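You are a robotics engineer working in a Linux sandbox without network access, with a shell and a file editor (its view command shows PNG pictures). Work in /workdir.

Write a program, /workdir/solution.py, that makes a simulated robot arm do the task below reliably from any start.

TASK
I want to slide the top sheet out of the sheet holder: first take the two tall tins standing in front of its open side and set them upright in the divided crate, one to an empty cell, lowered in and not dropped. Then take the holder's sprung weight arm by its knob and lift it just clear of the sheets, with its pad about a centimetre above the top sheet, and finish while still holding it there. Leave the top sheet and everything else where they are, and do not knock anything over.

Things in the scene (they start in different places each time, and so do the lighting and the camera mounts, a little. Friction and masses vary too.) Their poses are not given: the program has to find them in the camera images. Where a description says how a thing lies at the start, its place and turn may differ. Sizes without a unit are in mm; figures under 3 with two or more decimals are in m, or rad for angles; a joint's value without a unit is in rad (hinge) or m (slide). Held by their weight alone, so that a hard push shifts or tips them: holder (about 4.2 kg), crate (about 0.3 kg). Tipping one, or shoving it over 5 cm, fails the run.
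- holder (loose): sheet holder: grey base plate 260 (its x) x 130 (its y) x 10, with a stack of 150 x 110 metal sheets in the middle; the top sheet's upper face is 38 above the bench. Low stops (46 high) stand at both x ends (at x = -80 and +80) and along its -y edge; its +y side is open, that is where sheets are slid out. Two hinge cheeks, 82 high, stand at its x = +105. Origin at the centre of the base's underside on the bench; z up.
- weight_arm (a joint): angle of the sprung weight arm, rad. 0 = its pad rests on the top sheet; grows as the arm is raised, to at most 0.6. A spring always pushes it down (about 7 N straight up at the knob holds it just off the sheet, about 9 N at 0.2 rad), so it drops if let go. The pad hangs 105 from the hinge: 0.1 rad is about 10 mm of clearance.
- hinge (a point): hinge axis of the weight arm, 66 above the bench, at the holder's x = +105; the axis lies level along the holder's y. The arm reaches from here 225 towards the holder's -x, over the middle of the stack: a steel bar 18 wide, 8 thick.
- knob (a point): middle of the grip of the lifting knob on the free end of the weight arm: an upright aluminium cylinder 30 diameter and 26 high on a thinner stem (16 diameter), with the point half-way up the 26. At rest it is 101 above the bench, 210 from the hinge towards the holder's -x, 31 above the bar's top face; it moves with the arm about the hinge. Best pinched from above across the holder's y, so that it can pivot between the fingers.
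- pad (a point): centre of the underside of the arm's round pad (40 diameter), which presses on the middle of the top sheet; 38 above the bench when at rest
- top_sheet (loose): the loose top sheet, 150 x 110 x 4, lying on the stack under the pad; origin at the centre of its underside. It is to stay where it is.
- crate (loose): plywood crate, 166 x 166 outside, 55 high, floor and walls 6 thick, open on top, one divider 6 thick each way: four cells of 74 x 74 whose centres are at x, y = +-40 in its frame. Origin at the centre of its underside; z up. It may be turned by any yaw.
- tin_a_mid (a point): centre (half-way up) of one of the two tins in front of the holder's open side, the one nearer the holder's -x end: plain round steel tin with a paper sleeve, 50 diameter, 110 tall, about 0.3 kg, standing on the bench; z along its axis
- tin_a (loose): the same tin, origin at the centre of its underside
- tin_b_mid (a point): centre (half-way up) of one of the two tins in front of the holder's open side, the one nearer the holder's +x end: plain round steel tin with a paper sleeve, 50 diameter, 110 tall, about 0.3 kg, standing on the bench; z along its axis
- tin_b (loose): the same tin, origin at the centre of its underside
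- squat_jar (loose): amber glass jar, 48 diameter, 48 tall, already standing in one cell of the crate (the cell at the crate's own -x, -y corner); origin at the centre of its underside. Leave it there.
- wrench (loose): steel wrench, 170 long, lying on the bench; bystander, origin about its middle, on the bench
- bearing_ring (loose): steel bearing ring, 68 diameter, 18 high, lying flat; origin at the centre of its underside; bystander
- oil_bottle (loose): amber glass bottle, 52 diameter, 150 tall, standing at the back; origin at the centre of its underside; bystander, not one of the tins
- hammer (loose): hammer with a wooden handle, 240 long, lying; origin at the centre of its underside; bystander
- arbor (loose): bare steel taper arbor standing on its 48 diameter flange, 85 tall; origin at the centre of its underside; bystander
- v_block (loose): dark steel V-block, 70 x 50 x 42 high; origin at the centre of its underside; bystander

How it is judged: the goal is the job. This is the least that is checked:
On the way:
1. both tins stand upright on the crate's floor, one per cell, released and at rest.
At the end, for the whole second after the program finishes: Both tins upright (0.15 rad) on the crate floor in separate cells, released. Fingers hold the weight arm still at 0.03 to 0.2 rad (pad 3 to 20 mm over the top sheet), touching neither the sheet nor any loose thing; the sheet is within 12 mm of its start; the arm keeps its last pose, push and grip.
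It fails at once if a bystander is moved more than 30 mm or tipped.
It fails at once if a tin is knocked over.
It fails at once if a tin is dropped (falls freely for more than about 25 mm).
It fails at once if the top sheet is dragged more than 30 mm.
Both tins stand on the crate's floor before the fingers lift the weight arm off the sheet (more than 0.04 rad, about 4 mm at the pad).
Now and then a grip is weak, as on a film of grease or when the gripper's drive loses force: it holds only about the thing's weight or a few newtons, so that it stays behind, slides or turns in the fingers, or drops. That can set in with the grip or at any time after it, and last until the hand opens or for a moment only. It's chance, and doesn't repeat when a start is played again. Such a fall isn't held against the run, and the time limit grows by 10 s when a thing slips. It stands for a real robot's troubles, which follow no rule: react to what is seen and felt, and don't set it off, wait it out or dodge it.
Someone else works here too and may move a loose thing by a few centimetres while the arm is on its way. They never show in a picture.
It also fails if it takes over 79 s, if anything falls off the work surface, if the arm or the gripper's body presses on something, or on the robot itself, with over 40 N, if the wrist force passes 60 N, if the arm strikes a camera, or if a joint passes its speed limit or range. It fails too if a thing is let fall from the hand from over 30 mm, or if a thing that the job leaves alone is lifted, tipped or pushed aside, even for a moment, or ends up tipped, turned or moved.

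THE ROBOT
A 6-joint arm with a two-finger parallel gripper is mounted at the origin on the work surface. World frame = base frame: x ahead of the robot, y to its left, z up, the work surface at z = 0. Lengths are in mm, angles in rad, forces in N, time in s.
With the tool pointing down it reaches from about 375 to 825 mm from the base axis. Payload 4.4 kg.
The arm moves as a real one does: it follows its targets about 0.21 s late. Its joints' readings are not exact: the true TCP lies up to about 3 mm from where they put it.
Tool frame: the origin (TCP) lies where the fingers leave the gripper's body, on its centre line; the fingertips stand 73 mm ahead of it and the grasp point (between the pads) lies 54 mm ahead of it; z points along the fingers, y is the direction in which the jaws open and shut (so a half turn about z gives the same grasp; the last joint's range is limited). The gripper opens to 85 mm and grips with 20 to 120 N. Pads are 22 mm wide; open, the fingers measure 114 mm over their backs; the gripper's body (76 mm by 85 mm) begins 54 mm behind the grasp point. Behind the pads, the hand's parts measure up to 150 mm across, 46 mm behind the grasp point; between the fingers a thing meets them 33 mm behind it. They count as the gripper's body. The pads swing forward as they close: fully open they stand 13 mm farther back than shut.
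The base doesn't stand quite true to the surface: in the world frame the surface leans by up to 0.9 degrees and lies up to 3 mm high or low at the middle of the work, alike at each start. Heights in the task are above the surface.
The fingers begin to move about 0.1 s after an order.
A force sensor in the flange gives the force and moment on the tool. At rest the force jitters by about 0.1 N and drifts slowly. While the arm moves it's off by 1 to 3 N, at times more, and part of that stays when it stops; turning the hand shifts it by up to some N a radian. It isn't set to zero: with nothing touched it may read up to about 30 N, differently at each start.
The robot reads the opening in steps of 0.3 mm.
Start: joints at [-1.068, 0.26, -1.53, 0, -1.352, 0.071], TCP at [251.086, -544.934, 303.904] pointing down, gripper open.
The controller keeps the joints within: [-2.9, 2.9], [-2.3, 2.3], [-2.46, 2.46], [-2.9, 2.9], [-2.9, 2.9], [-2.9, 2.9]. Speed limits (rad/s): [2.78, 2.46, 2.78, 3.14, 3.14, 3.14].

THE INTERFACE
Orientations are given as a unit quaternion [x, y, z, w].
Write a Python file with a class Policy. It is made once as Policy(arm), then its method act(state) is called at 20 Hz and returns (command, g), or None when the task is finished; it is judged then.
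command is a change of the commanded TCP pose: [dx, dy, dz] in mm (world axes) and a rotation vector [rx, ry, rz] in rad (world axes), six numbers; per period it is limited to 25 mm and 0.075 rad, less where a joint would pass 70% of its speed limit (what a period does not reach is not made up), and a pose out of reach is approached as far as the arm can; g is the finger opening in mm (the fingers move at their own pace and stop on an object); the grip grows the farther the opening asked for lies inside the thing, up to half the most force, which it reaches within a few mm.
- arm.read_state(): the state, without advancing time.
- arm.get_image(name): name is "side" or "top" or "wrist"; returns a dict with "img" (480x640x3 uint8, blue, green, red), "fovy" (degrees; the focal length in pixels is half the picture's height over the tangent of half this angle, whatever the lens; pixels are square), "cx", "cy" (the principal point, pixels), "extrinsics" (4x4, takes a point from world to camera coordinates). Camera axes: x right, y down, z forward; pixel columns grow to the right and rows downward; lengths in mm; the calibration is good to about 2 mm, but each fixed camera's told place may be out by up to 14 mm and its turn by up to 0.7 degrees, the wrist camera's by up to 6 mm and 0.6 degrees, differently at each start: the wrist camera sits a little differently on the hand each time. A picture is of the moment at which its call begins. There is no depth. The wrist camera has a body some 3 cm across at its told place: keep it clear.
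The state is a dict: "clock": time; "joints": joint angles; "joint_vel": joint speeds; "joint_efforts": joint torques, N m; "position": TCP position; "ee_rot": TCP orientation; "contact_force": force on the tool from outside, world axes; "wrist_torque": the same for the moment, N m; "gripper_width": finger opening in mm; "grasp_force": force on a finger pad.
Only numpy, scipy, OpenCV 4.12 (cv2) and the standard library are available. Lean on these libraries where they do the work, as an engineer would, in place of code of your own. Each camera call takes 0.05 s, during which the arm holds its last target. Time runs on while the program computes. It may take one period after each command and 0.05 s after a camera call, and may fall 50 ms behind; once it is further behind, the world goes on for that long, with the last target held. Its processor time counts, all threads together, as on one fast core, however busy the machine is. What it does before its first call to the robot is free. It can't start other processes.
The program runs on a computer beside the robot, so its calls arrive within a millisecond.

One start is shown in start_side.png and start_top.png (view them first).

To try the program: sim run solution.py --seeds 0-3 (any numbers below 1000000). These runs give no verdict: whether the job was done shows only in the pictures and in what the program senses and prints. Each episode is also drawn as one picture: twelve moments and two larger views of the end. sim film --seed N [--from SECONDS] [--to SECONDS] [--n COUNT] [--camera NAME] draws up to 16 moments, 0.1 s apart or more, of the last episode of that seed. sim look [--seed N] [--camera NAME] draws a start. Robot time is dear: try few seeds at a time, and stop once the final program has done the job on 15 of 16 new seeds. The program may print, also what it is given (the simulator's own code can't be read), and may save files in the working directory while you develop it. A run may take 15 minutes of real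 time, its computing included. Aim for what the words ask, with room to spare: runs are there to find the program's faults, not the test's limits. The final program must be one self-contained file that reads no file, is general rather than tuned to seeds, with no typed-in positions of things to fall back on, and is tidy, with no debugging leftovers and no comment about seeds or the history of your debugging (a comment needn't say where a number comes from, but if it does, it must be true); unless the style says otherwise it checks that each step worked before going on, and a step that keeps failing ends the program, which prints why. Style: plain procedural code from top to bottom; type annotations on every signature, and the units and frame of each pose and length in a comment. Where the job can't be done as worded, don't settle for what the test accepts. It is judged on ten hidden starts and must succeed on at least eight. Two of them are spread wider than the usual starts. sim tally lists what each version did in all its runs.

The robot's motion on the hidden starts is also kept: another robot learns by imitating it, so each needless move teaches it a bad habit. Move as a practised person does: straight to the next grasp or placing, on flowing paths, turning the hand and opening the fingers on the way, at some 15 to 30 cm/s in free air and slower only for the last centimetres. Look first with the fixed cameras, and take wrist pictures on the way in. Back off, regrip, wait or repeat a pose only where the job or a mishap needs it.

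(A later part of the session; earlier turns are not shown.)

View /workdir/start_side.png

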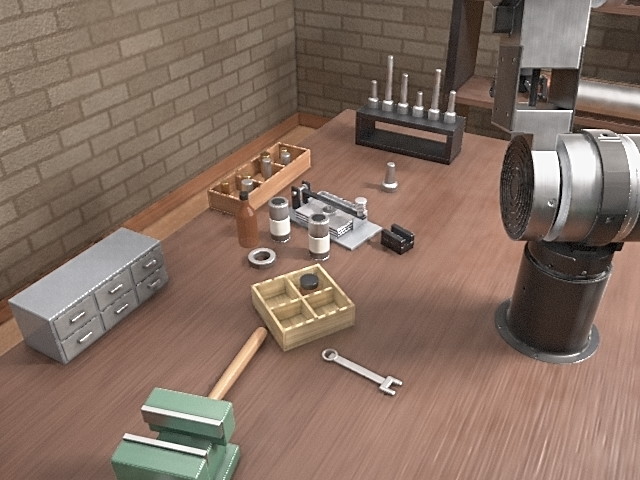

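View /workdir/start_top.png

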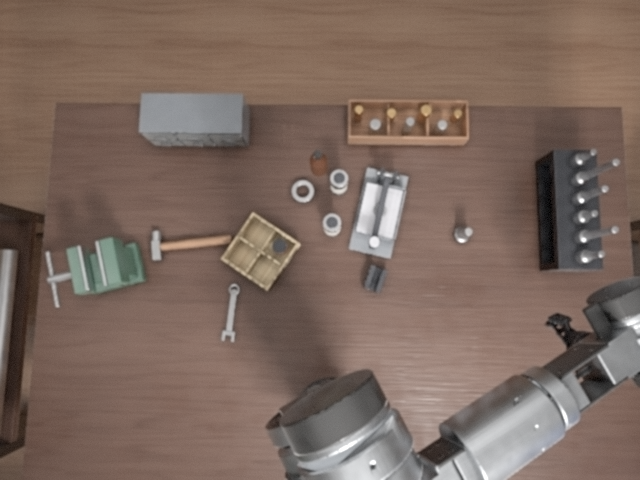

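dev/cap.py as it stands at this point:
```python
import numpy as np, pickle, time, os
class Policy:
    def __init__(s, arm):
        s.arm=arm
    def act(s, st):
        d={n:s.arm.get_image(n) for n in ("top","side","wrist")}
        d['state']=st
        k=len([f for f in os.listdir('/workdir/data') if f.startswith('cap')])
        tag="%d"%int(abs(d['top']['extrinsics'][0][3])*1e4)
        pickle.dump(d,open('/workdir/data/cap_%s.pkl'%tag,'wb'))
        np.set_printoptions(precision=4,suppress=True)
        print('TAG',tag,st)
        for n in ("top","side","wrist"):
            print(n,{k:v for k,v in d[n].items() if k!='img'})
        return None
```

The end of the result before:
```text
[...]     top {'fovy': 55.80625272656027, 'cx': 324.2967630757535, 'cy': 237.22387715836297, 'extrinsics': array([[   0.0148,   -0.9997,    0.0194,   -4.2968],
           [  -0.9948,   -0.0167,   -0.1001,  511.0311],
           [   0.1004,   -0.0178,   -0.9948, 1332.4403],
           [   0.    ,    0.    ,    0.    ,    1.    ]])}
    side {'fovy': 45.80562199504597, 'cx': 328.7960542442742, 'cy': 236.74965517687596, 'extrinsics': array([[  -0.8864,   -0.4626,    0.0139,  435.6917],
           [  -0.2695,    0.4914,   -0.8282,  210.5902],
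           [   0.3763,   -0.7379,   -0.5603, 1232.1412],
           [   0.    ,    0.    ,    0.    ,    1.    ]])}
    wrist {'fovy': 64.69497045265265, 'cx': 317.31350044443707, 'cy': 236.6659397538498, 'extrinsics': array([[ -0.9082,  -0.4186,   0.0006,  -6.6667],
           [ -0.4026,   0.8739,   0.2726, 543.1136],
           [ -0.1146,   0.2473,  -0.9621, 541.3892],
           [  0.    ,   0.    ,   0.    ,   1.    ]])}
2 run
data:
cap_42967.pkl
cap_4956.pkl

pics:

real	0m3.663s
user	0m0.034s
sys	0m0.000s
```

```bash
cd /workdir; sed -i '/for n in ("top","side","wrist"):$/d; /print(n,/d; s/print(.TAG.,tag,st)/print("TAG",tag)/' dev/cap.py; sim run dev/cap.py --seeds 2-39 | grep -E "^seed|TAG" | paste - - | awk '{print $2,$NF}' | tr -d : > data/tags.txt; echo "0 4956
1 42967" >> data/tags.txt; while read s t; do mv data/cap_$t.pkl data/s$s.pkl; done < data/tags.txt; ls data pics
cat > dev/mont.py <<'E'
import pickle,cv2,numpy as np
for nm,cam,box in (('top','top',(130,80,520,360)),('side','side',(130,130,520,410))):
  for j in range(2):
    ims=[]
    for s in range(20*j,20*j+20):
        im=pickle.load(open(f'data/s{s}.pkl','rb'))[cam]['img'][box[1]:box[3],box[0]:box[2]].copy()
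        cv2.putText(im,str(s),(5,20),0,.6,(0,255,255),2); ims.append(im)
    cv2.imwrite(f'pics/m_{nm}{j}.png',np.vstack([np.hstack(ims[i*4:i*4+4]) for i in range(5)]))
E
python3 dev/mont.py
```

```text
data:
s0.pkl
s1.pkl
s10.pkl
s11.pkl
s12.pkl
s13.pkl
s14.pkl
s15.pkl
s16.pkl
s17.pkl
s18.pkl
s19.pkl
s2.pkl
s20.pkl
s21.pkl
s22.pkl
s23.pkl
s24.pkl
s25.pkl
s26.pkl
s27.pkl
s28.pkl
s29.pkl
s3.pkl
s30.pkl
s31.pkl
s32.pkl
s33.pkl
s34.pkl
s35.pkl
s36.pkl
s37.pkl
s38.pkl
s39.pkl
s4.pkl
s5.pkl
s6.pkl
s7.pkl
s8.pkl
s9.pkl
tags.txt

pics:
```

View /workdir/pics/m_top0.png

View /workdir/pics/m_top1.png

View /workdir/pics/m_side0.png

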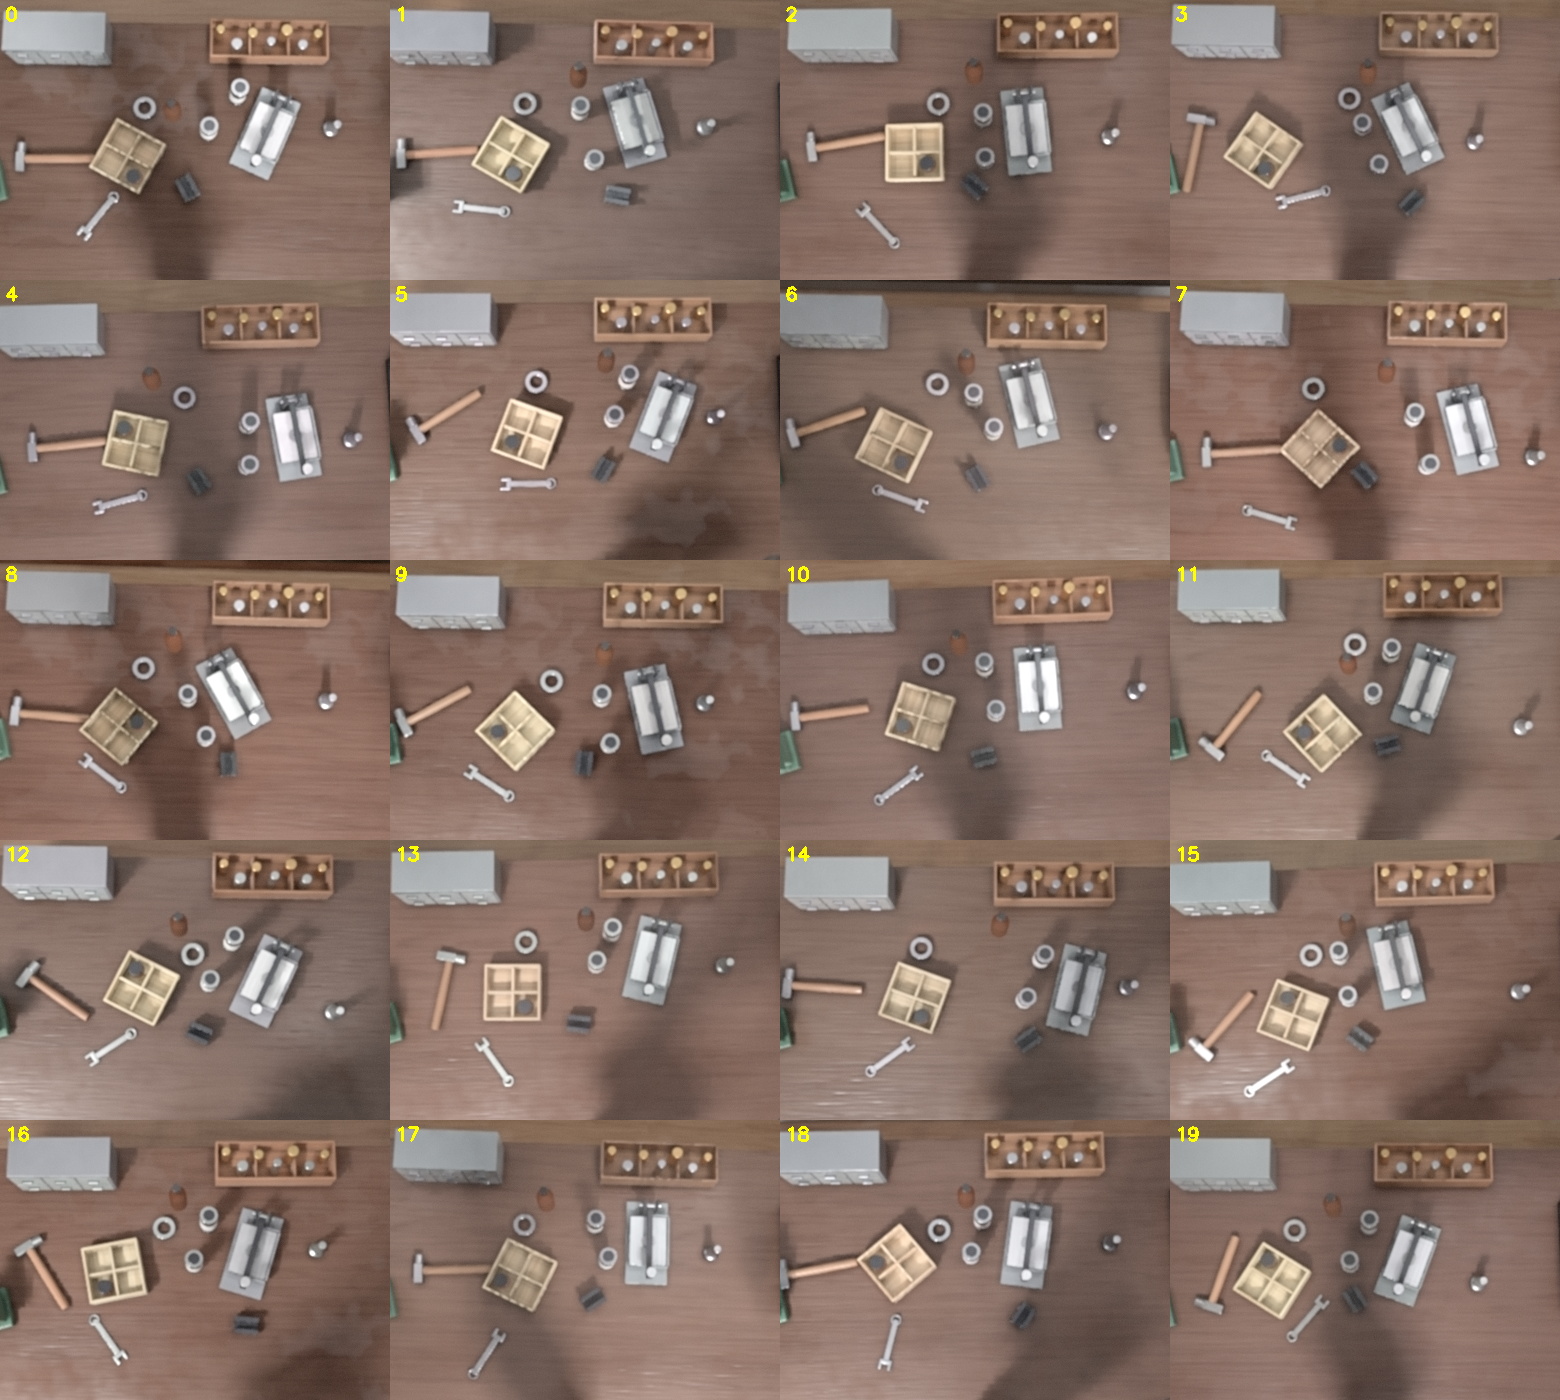

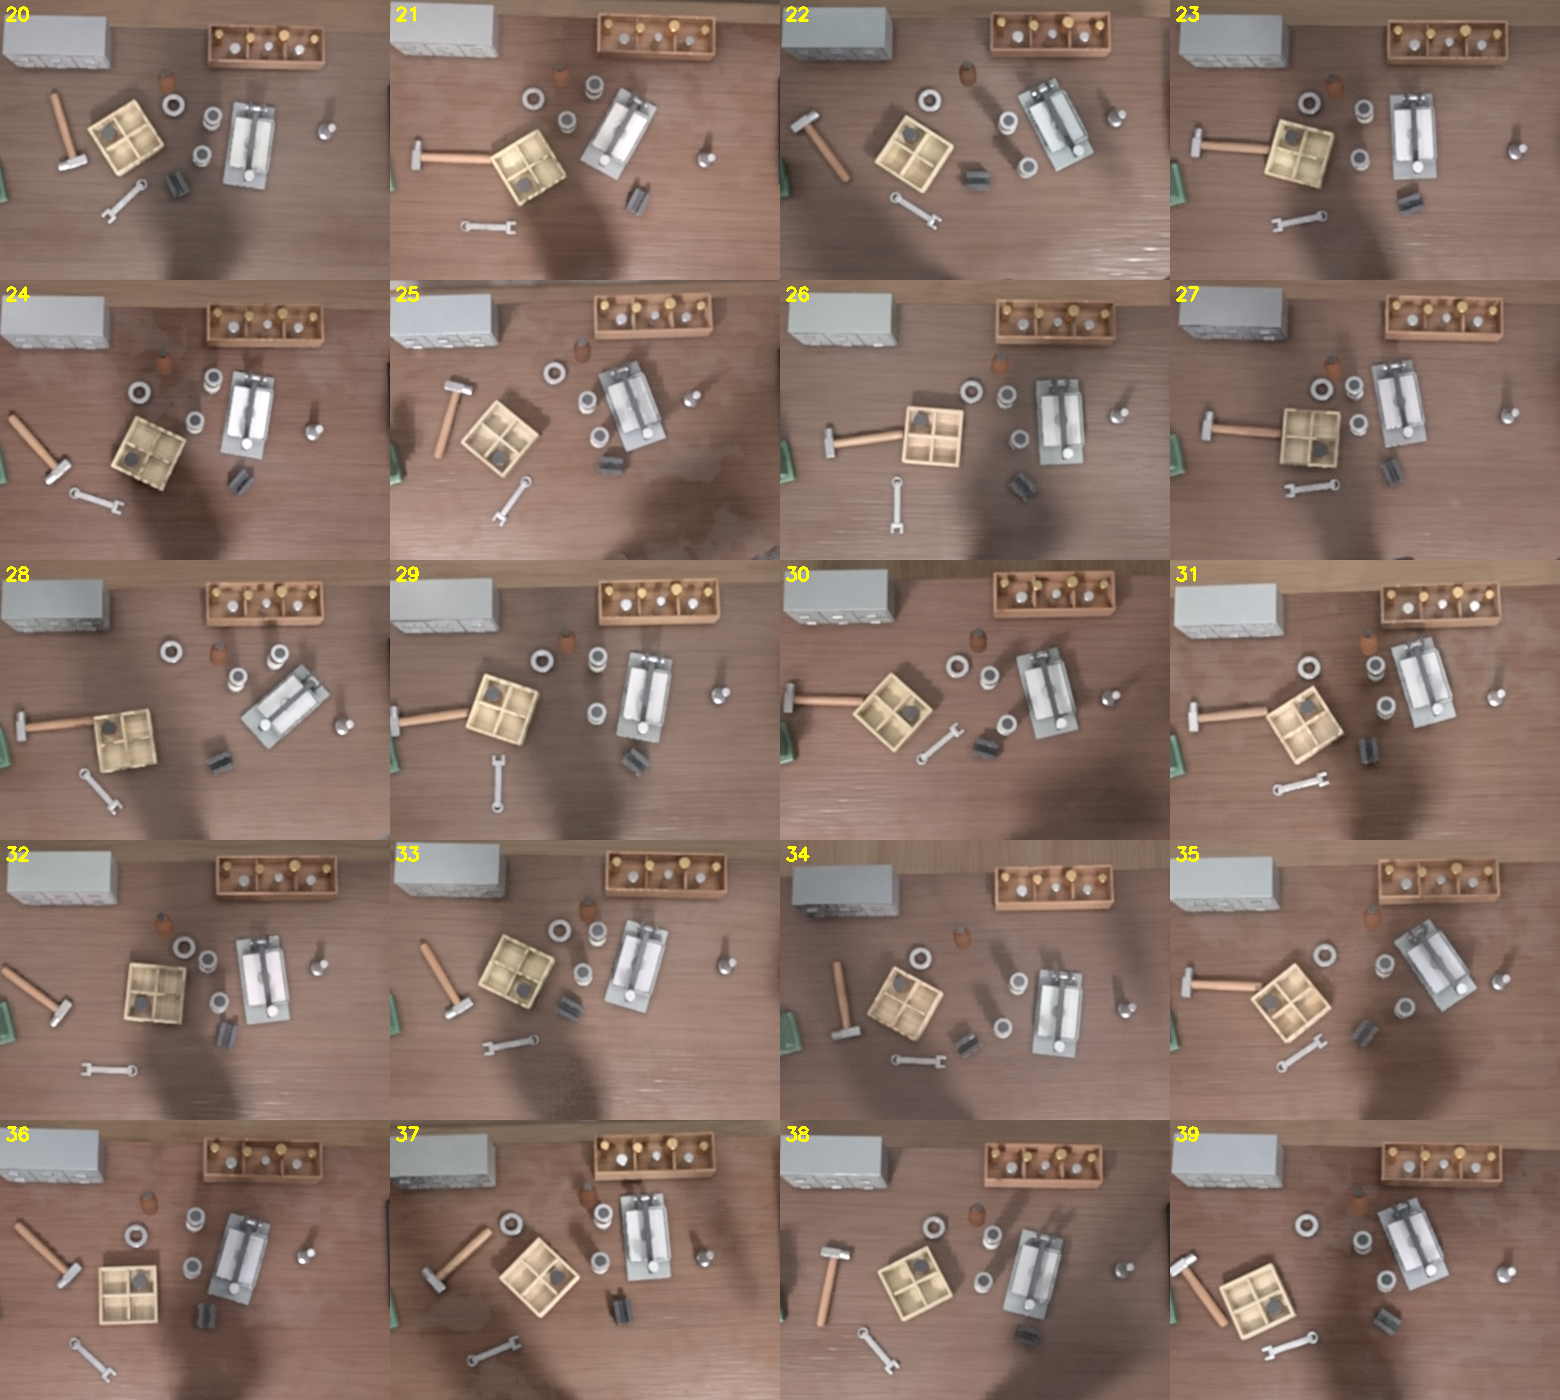

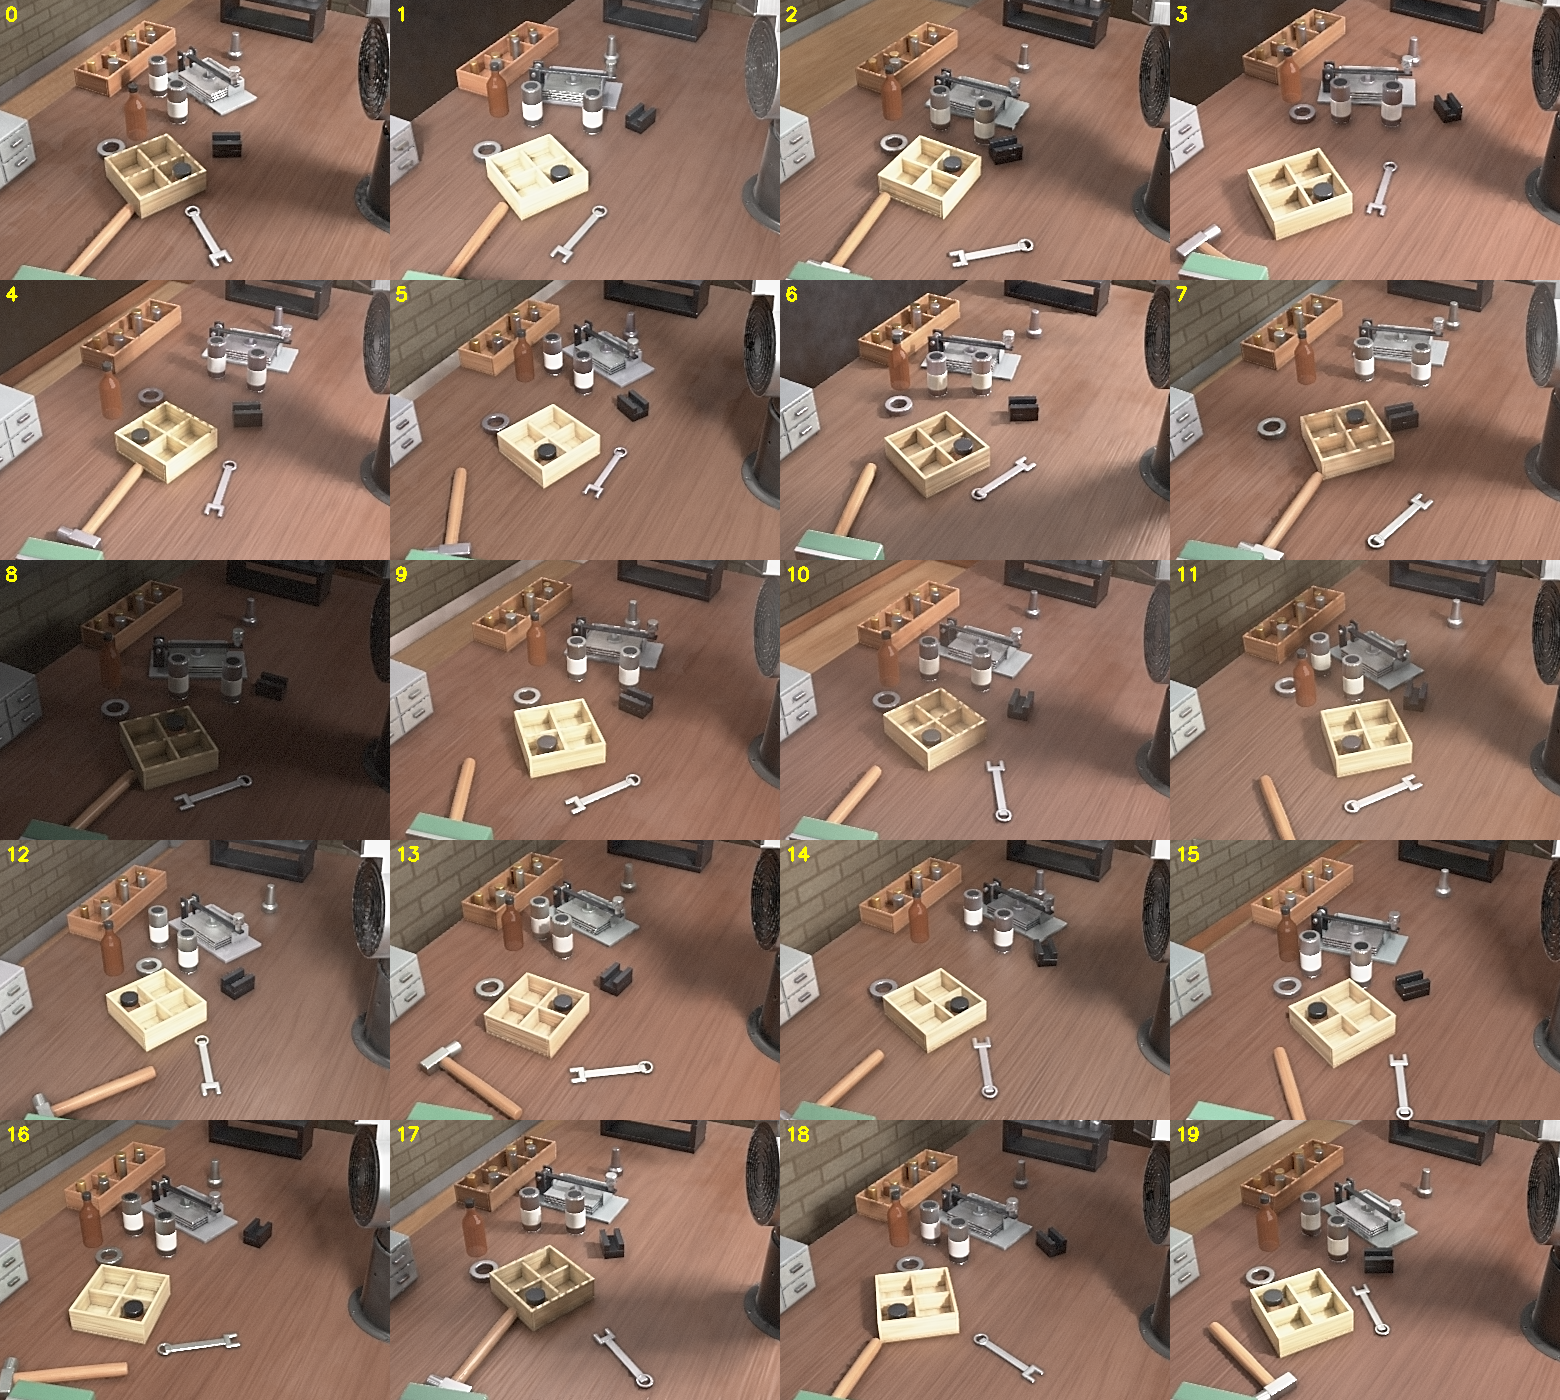

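```bash
cd /workdir; cat > dev/m2.py <<'E'
import pickle,cv2,numpy as np
ims=[]
for s in range(40):
    d=pickle.load(open(f'data/s{s}.pkl','rb'))
    im=cv2.resize(d['wrist']['img'],(240,180),interpolation=cv2.INTER_AREA)
    cv2.putText(im,str(s),(5,20),0,.6,(0,255,255),2); ims.append(im)
cv2.imwrite('pics/m_w.png',np.vstack([np.hstack(ims[i*5:i*5+5]) for i in range(8)]))
d=pickle.load(open(f'data/s0.pkl','rb'))
cv2.imwrite('pics/w0.png',d['wrist']['img'])
cv2.imwrite('pics/z.png',np.vstack([cv2.resize(d['top']['img'][140:300,200:460],None,fx=5,fy=5,interpolation=cv2.INTER_CUBIC),cv2.resize(d['side']['img'][160:360,180:440],None,fx=5,fy=5,interpolation=cv2.INTER_CUBIC)]))
from scipy.spatial.transform import Rotation as R
np.set_printoptions(precision=4,suppress=True)
for s in range(3):
    d=pickle.load(open(f'data/s{s}.pkl','rb'))
    T=np.eye(4);T[:3,:3]=R.from_quat(d['state']['ee_rot']).as_matrix();T[:3,3]=d['state']['position']
    print(np.linalg.inv(T)@np.linalg.inv(d['wrist']['extrinsics']))
    for n in('top','side'):print(np.linalg.inv(d[n]['extrinsics'])[:3,3])
print(T)
E
python3 dev/m2.py
```

View /workdir/pics/m_side1.png

View /workdir/pics/m_w.png

View /workdir/pics/z.png

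```text
[[  0.      -0.9624  -0.2716  70.2823]
 [  1.      -0.0001   0.0006   6.3926]
 [ -0.0006  -0.2716   0.9624 -69.5639]
 [  0.       0.       0.       1.    ]]
[ 385.4818    4.2979 1401.1383]
[ -37.364  1010.6311  862.1575]
[[  0.0001  -0.9624  -0.2716  70.2926]
 [  1.      -0.0001   0.0006   6.3977]
 [ -0.0006  -0.2716   0.9624 -69.5998]
 [  0.       0.       0.       1.    ]]
[ 374.6228   27.9277 1376.752 ]
[ -20.7068 1007.2253  858.7292]
[[  0.0001  -0.9624  -0.2716  70.2955]
 [  1.      -0.0001   0.0006   6.4142]
 [ -0.0006  -0.2716   0.9624 -69.5877]
 [  0.       0.       0.       1.    ]]
[ 379.5902   -4.5292 1386.959 ]
[ -33.3669 1023.0897  868.3925]
[[   0.4185   -0.9082   -0.0004  251.0092]
 [  -0.9082   -0.4185    0.001  -544.7016]
 [  -0.0011   -0.       -1.      303.3256]
 [   0.        0.        0.        1.    ]]
```

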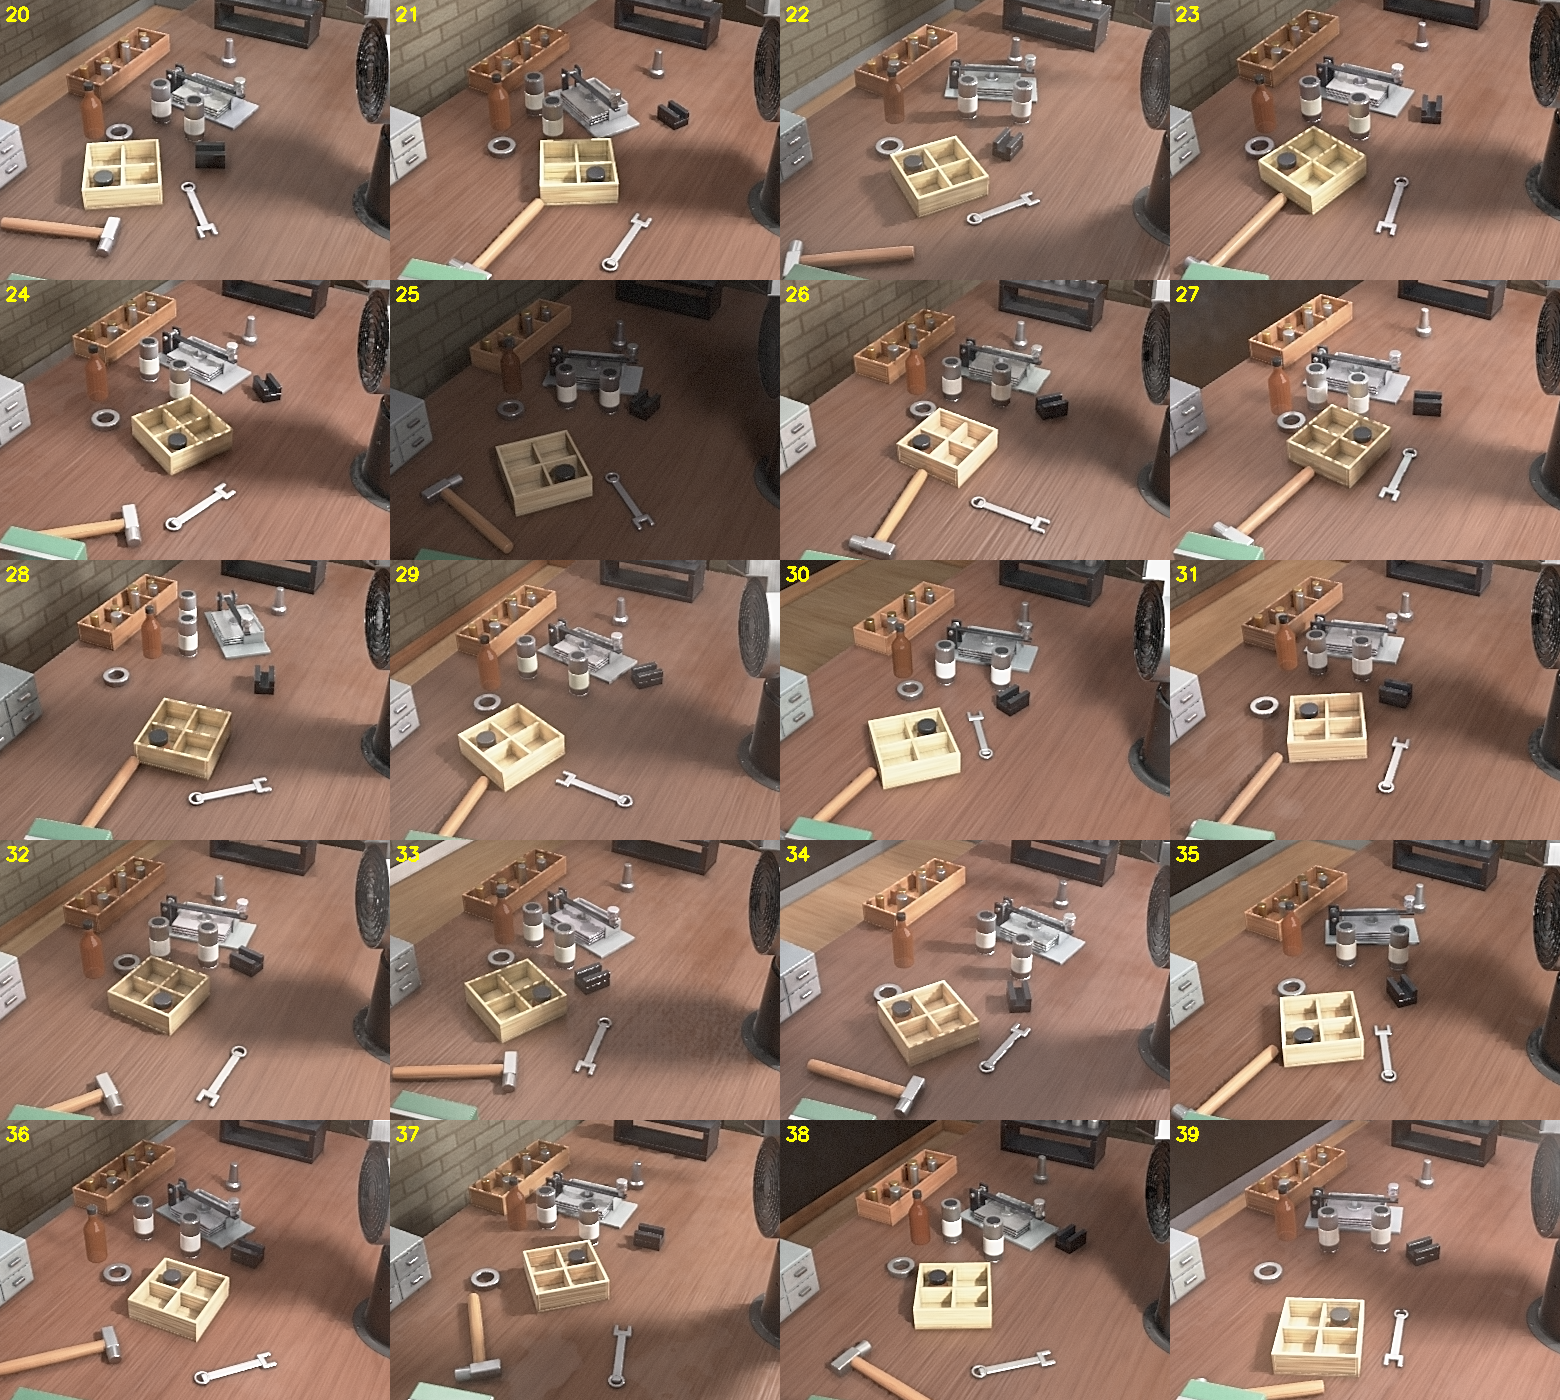

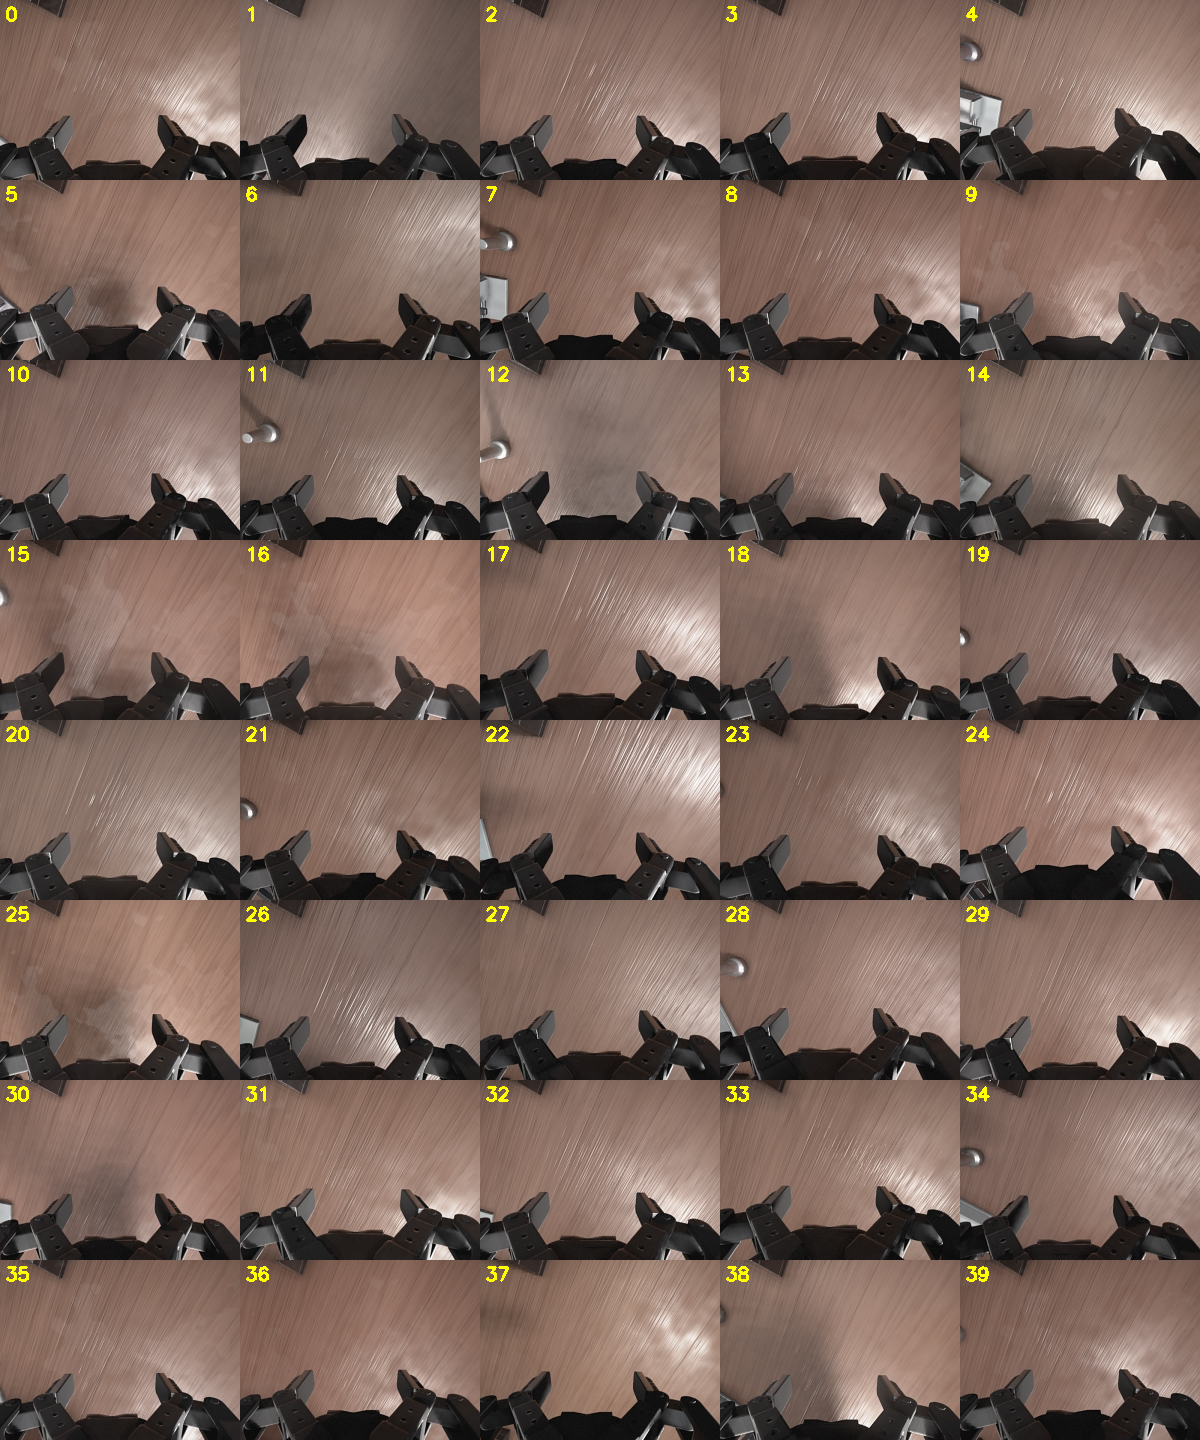

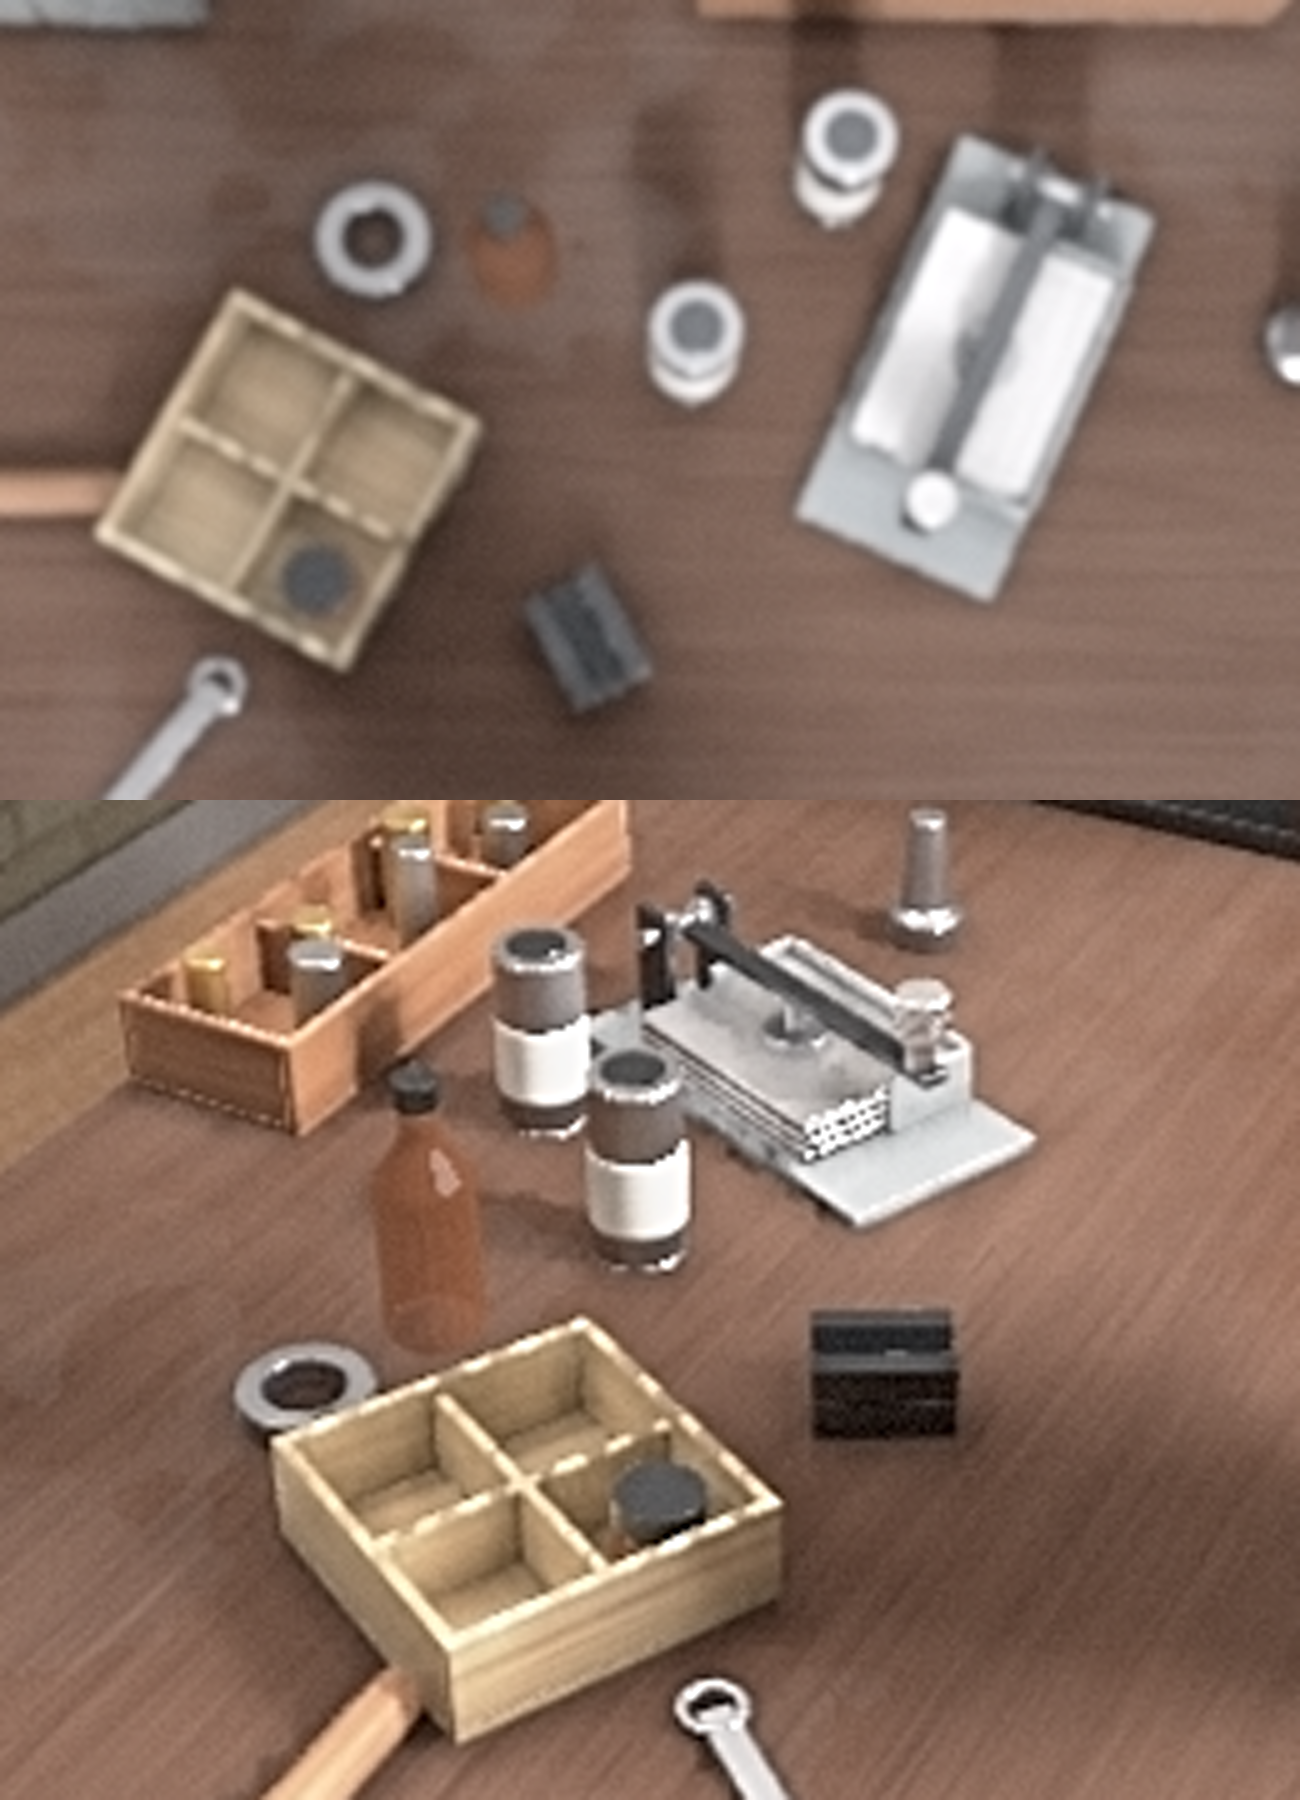

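```bash
cd /workdir; cat > dev/m3.py <<'E'
import pickle,cv2,numpy as np
rows=[]
for s in (0,1,6,8,14,20,22,37):
    im=pickle.load(open(f'data/s{s}.pkl','rb'))['top']['img'][80:360,130:520]
    f=cv2.GaussianBlur(im.astype(np.float32),(0,0),0.8)+8
    L=np.log(f); rg=L[...,2]-L[...,1]; gb=L[...,1]-L[...,0]
    print(s,np.median(rg),np.median(gb),np.median(f,axis=(0,1)))
    g=lambda x:cv2.cvtColor(np.clip(x,0,255).astype(np.uint8),cv2.COLOR_GRAY2BGR)
    rows.append(np.hstack([im,g(60+rg*500),g(60+gb*500),g(128+(gb-rg)*500)]))
cv2.imwrite('pics/a.png',np.vstack(rows[:]))
E
python3 dev/m3.py
```

View /workdir/pics/a.png

View /workdir/pics/w0.png

```text
0 0.20502448 0.1092577 [100.85579 112.10724 137.52452]
1 0.15278625 0.070054054 [109.43729 117.83411 137.69698]
6 0.16893196 0.09395361 [108.68883  119.959564 142.1337  ]
8 0.24451971 0.119348526 [101.10631 114.91266 146.08179]
14 0.16217494 0.08392525 [109.0854  119.76324 142.38614]
20 0.16809702 0.083301544 [106.65895 117.83542 140.41454]
22 0.17322087 0.08500886 [107.30093 117.37357 139.71133]
37 0.21824336 0.13069296 [100.53616  114.886215 142.29428 ]
```

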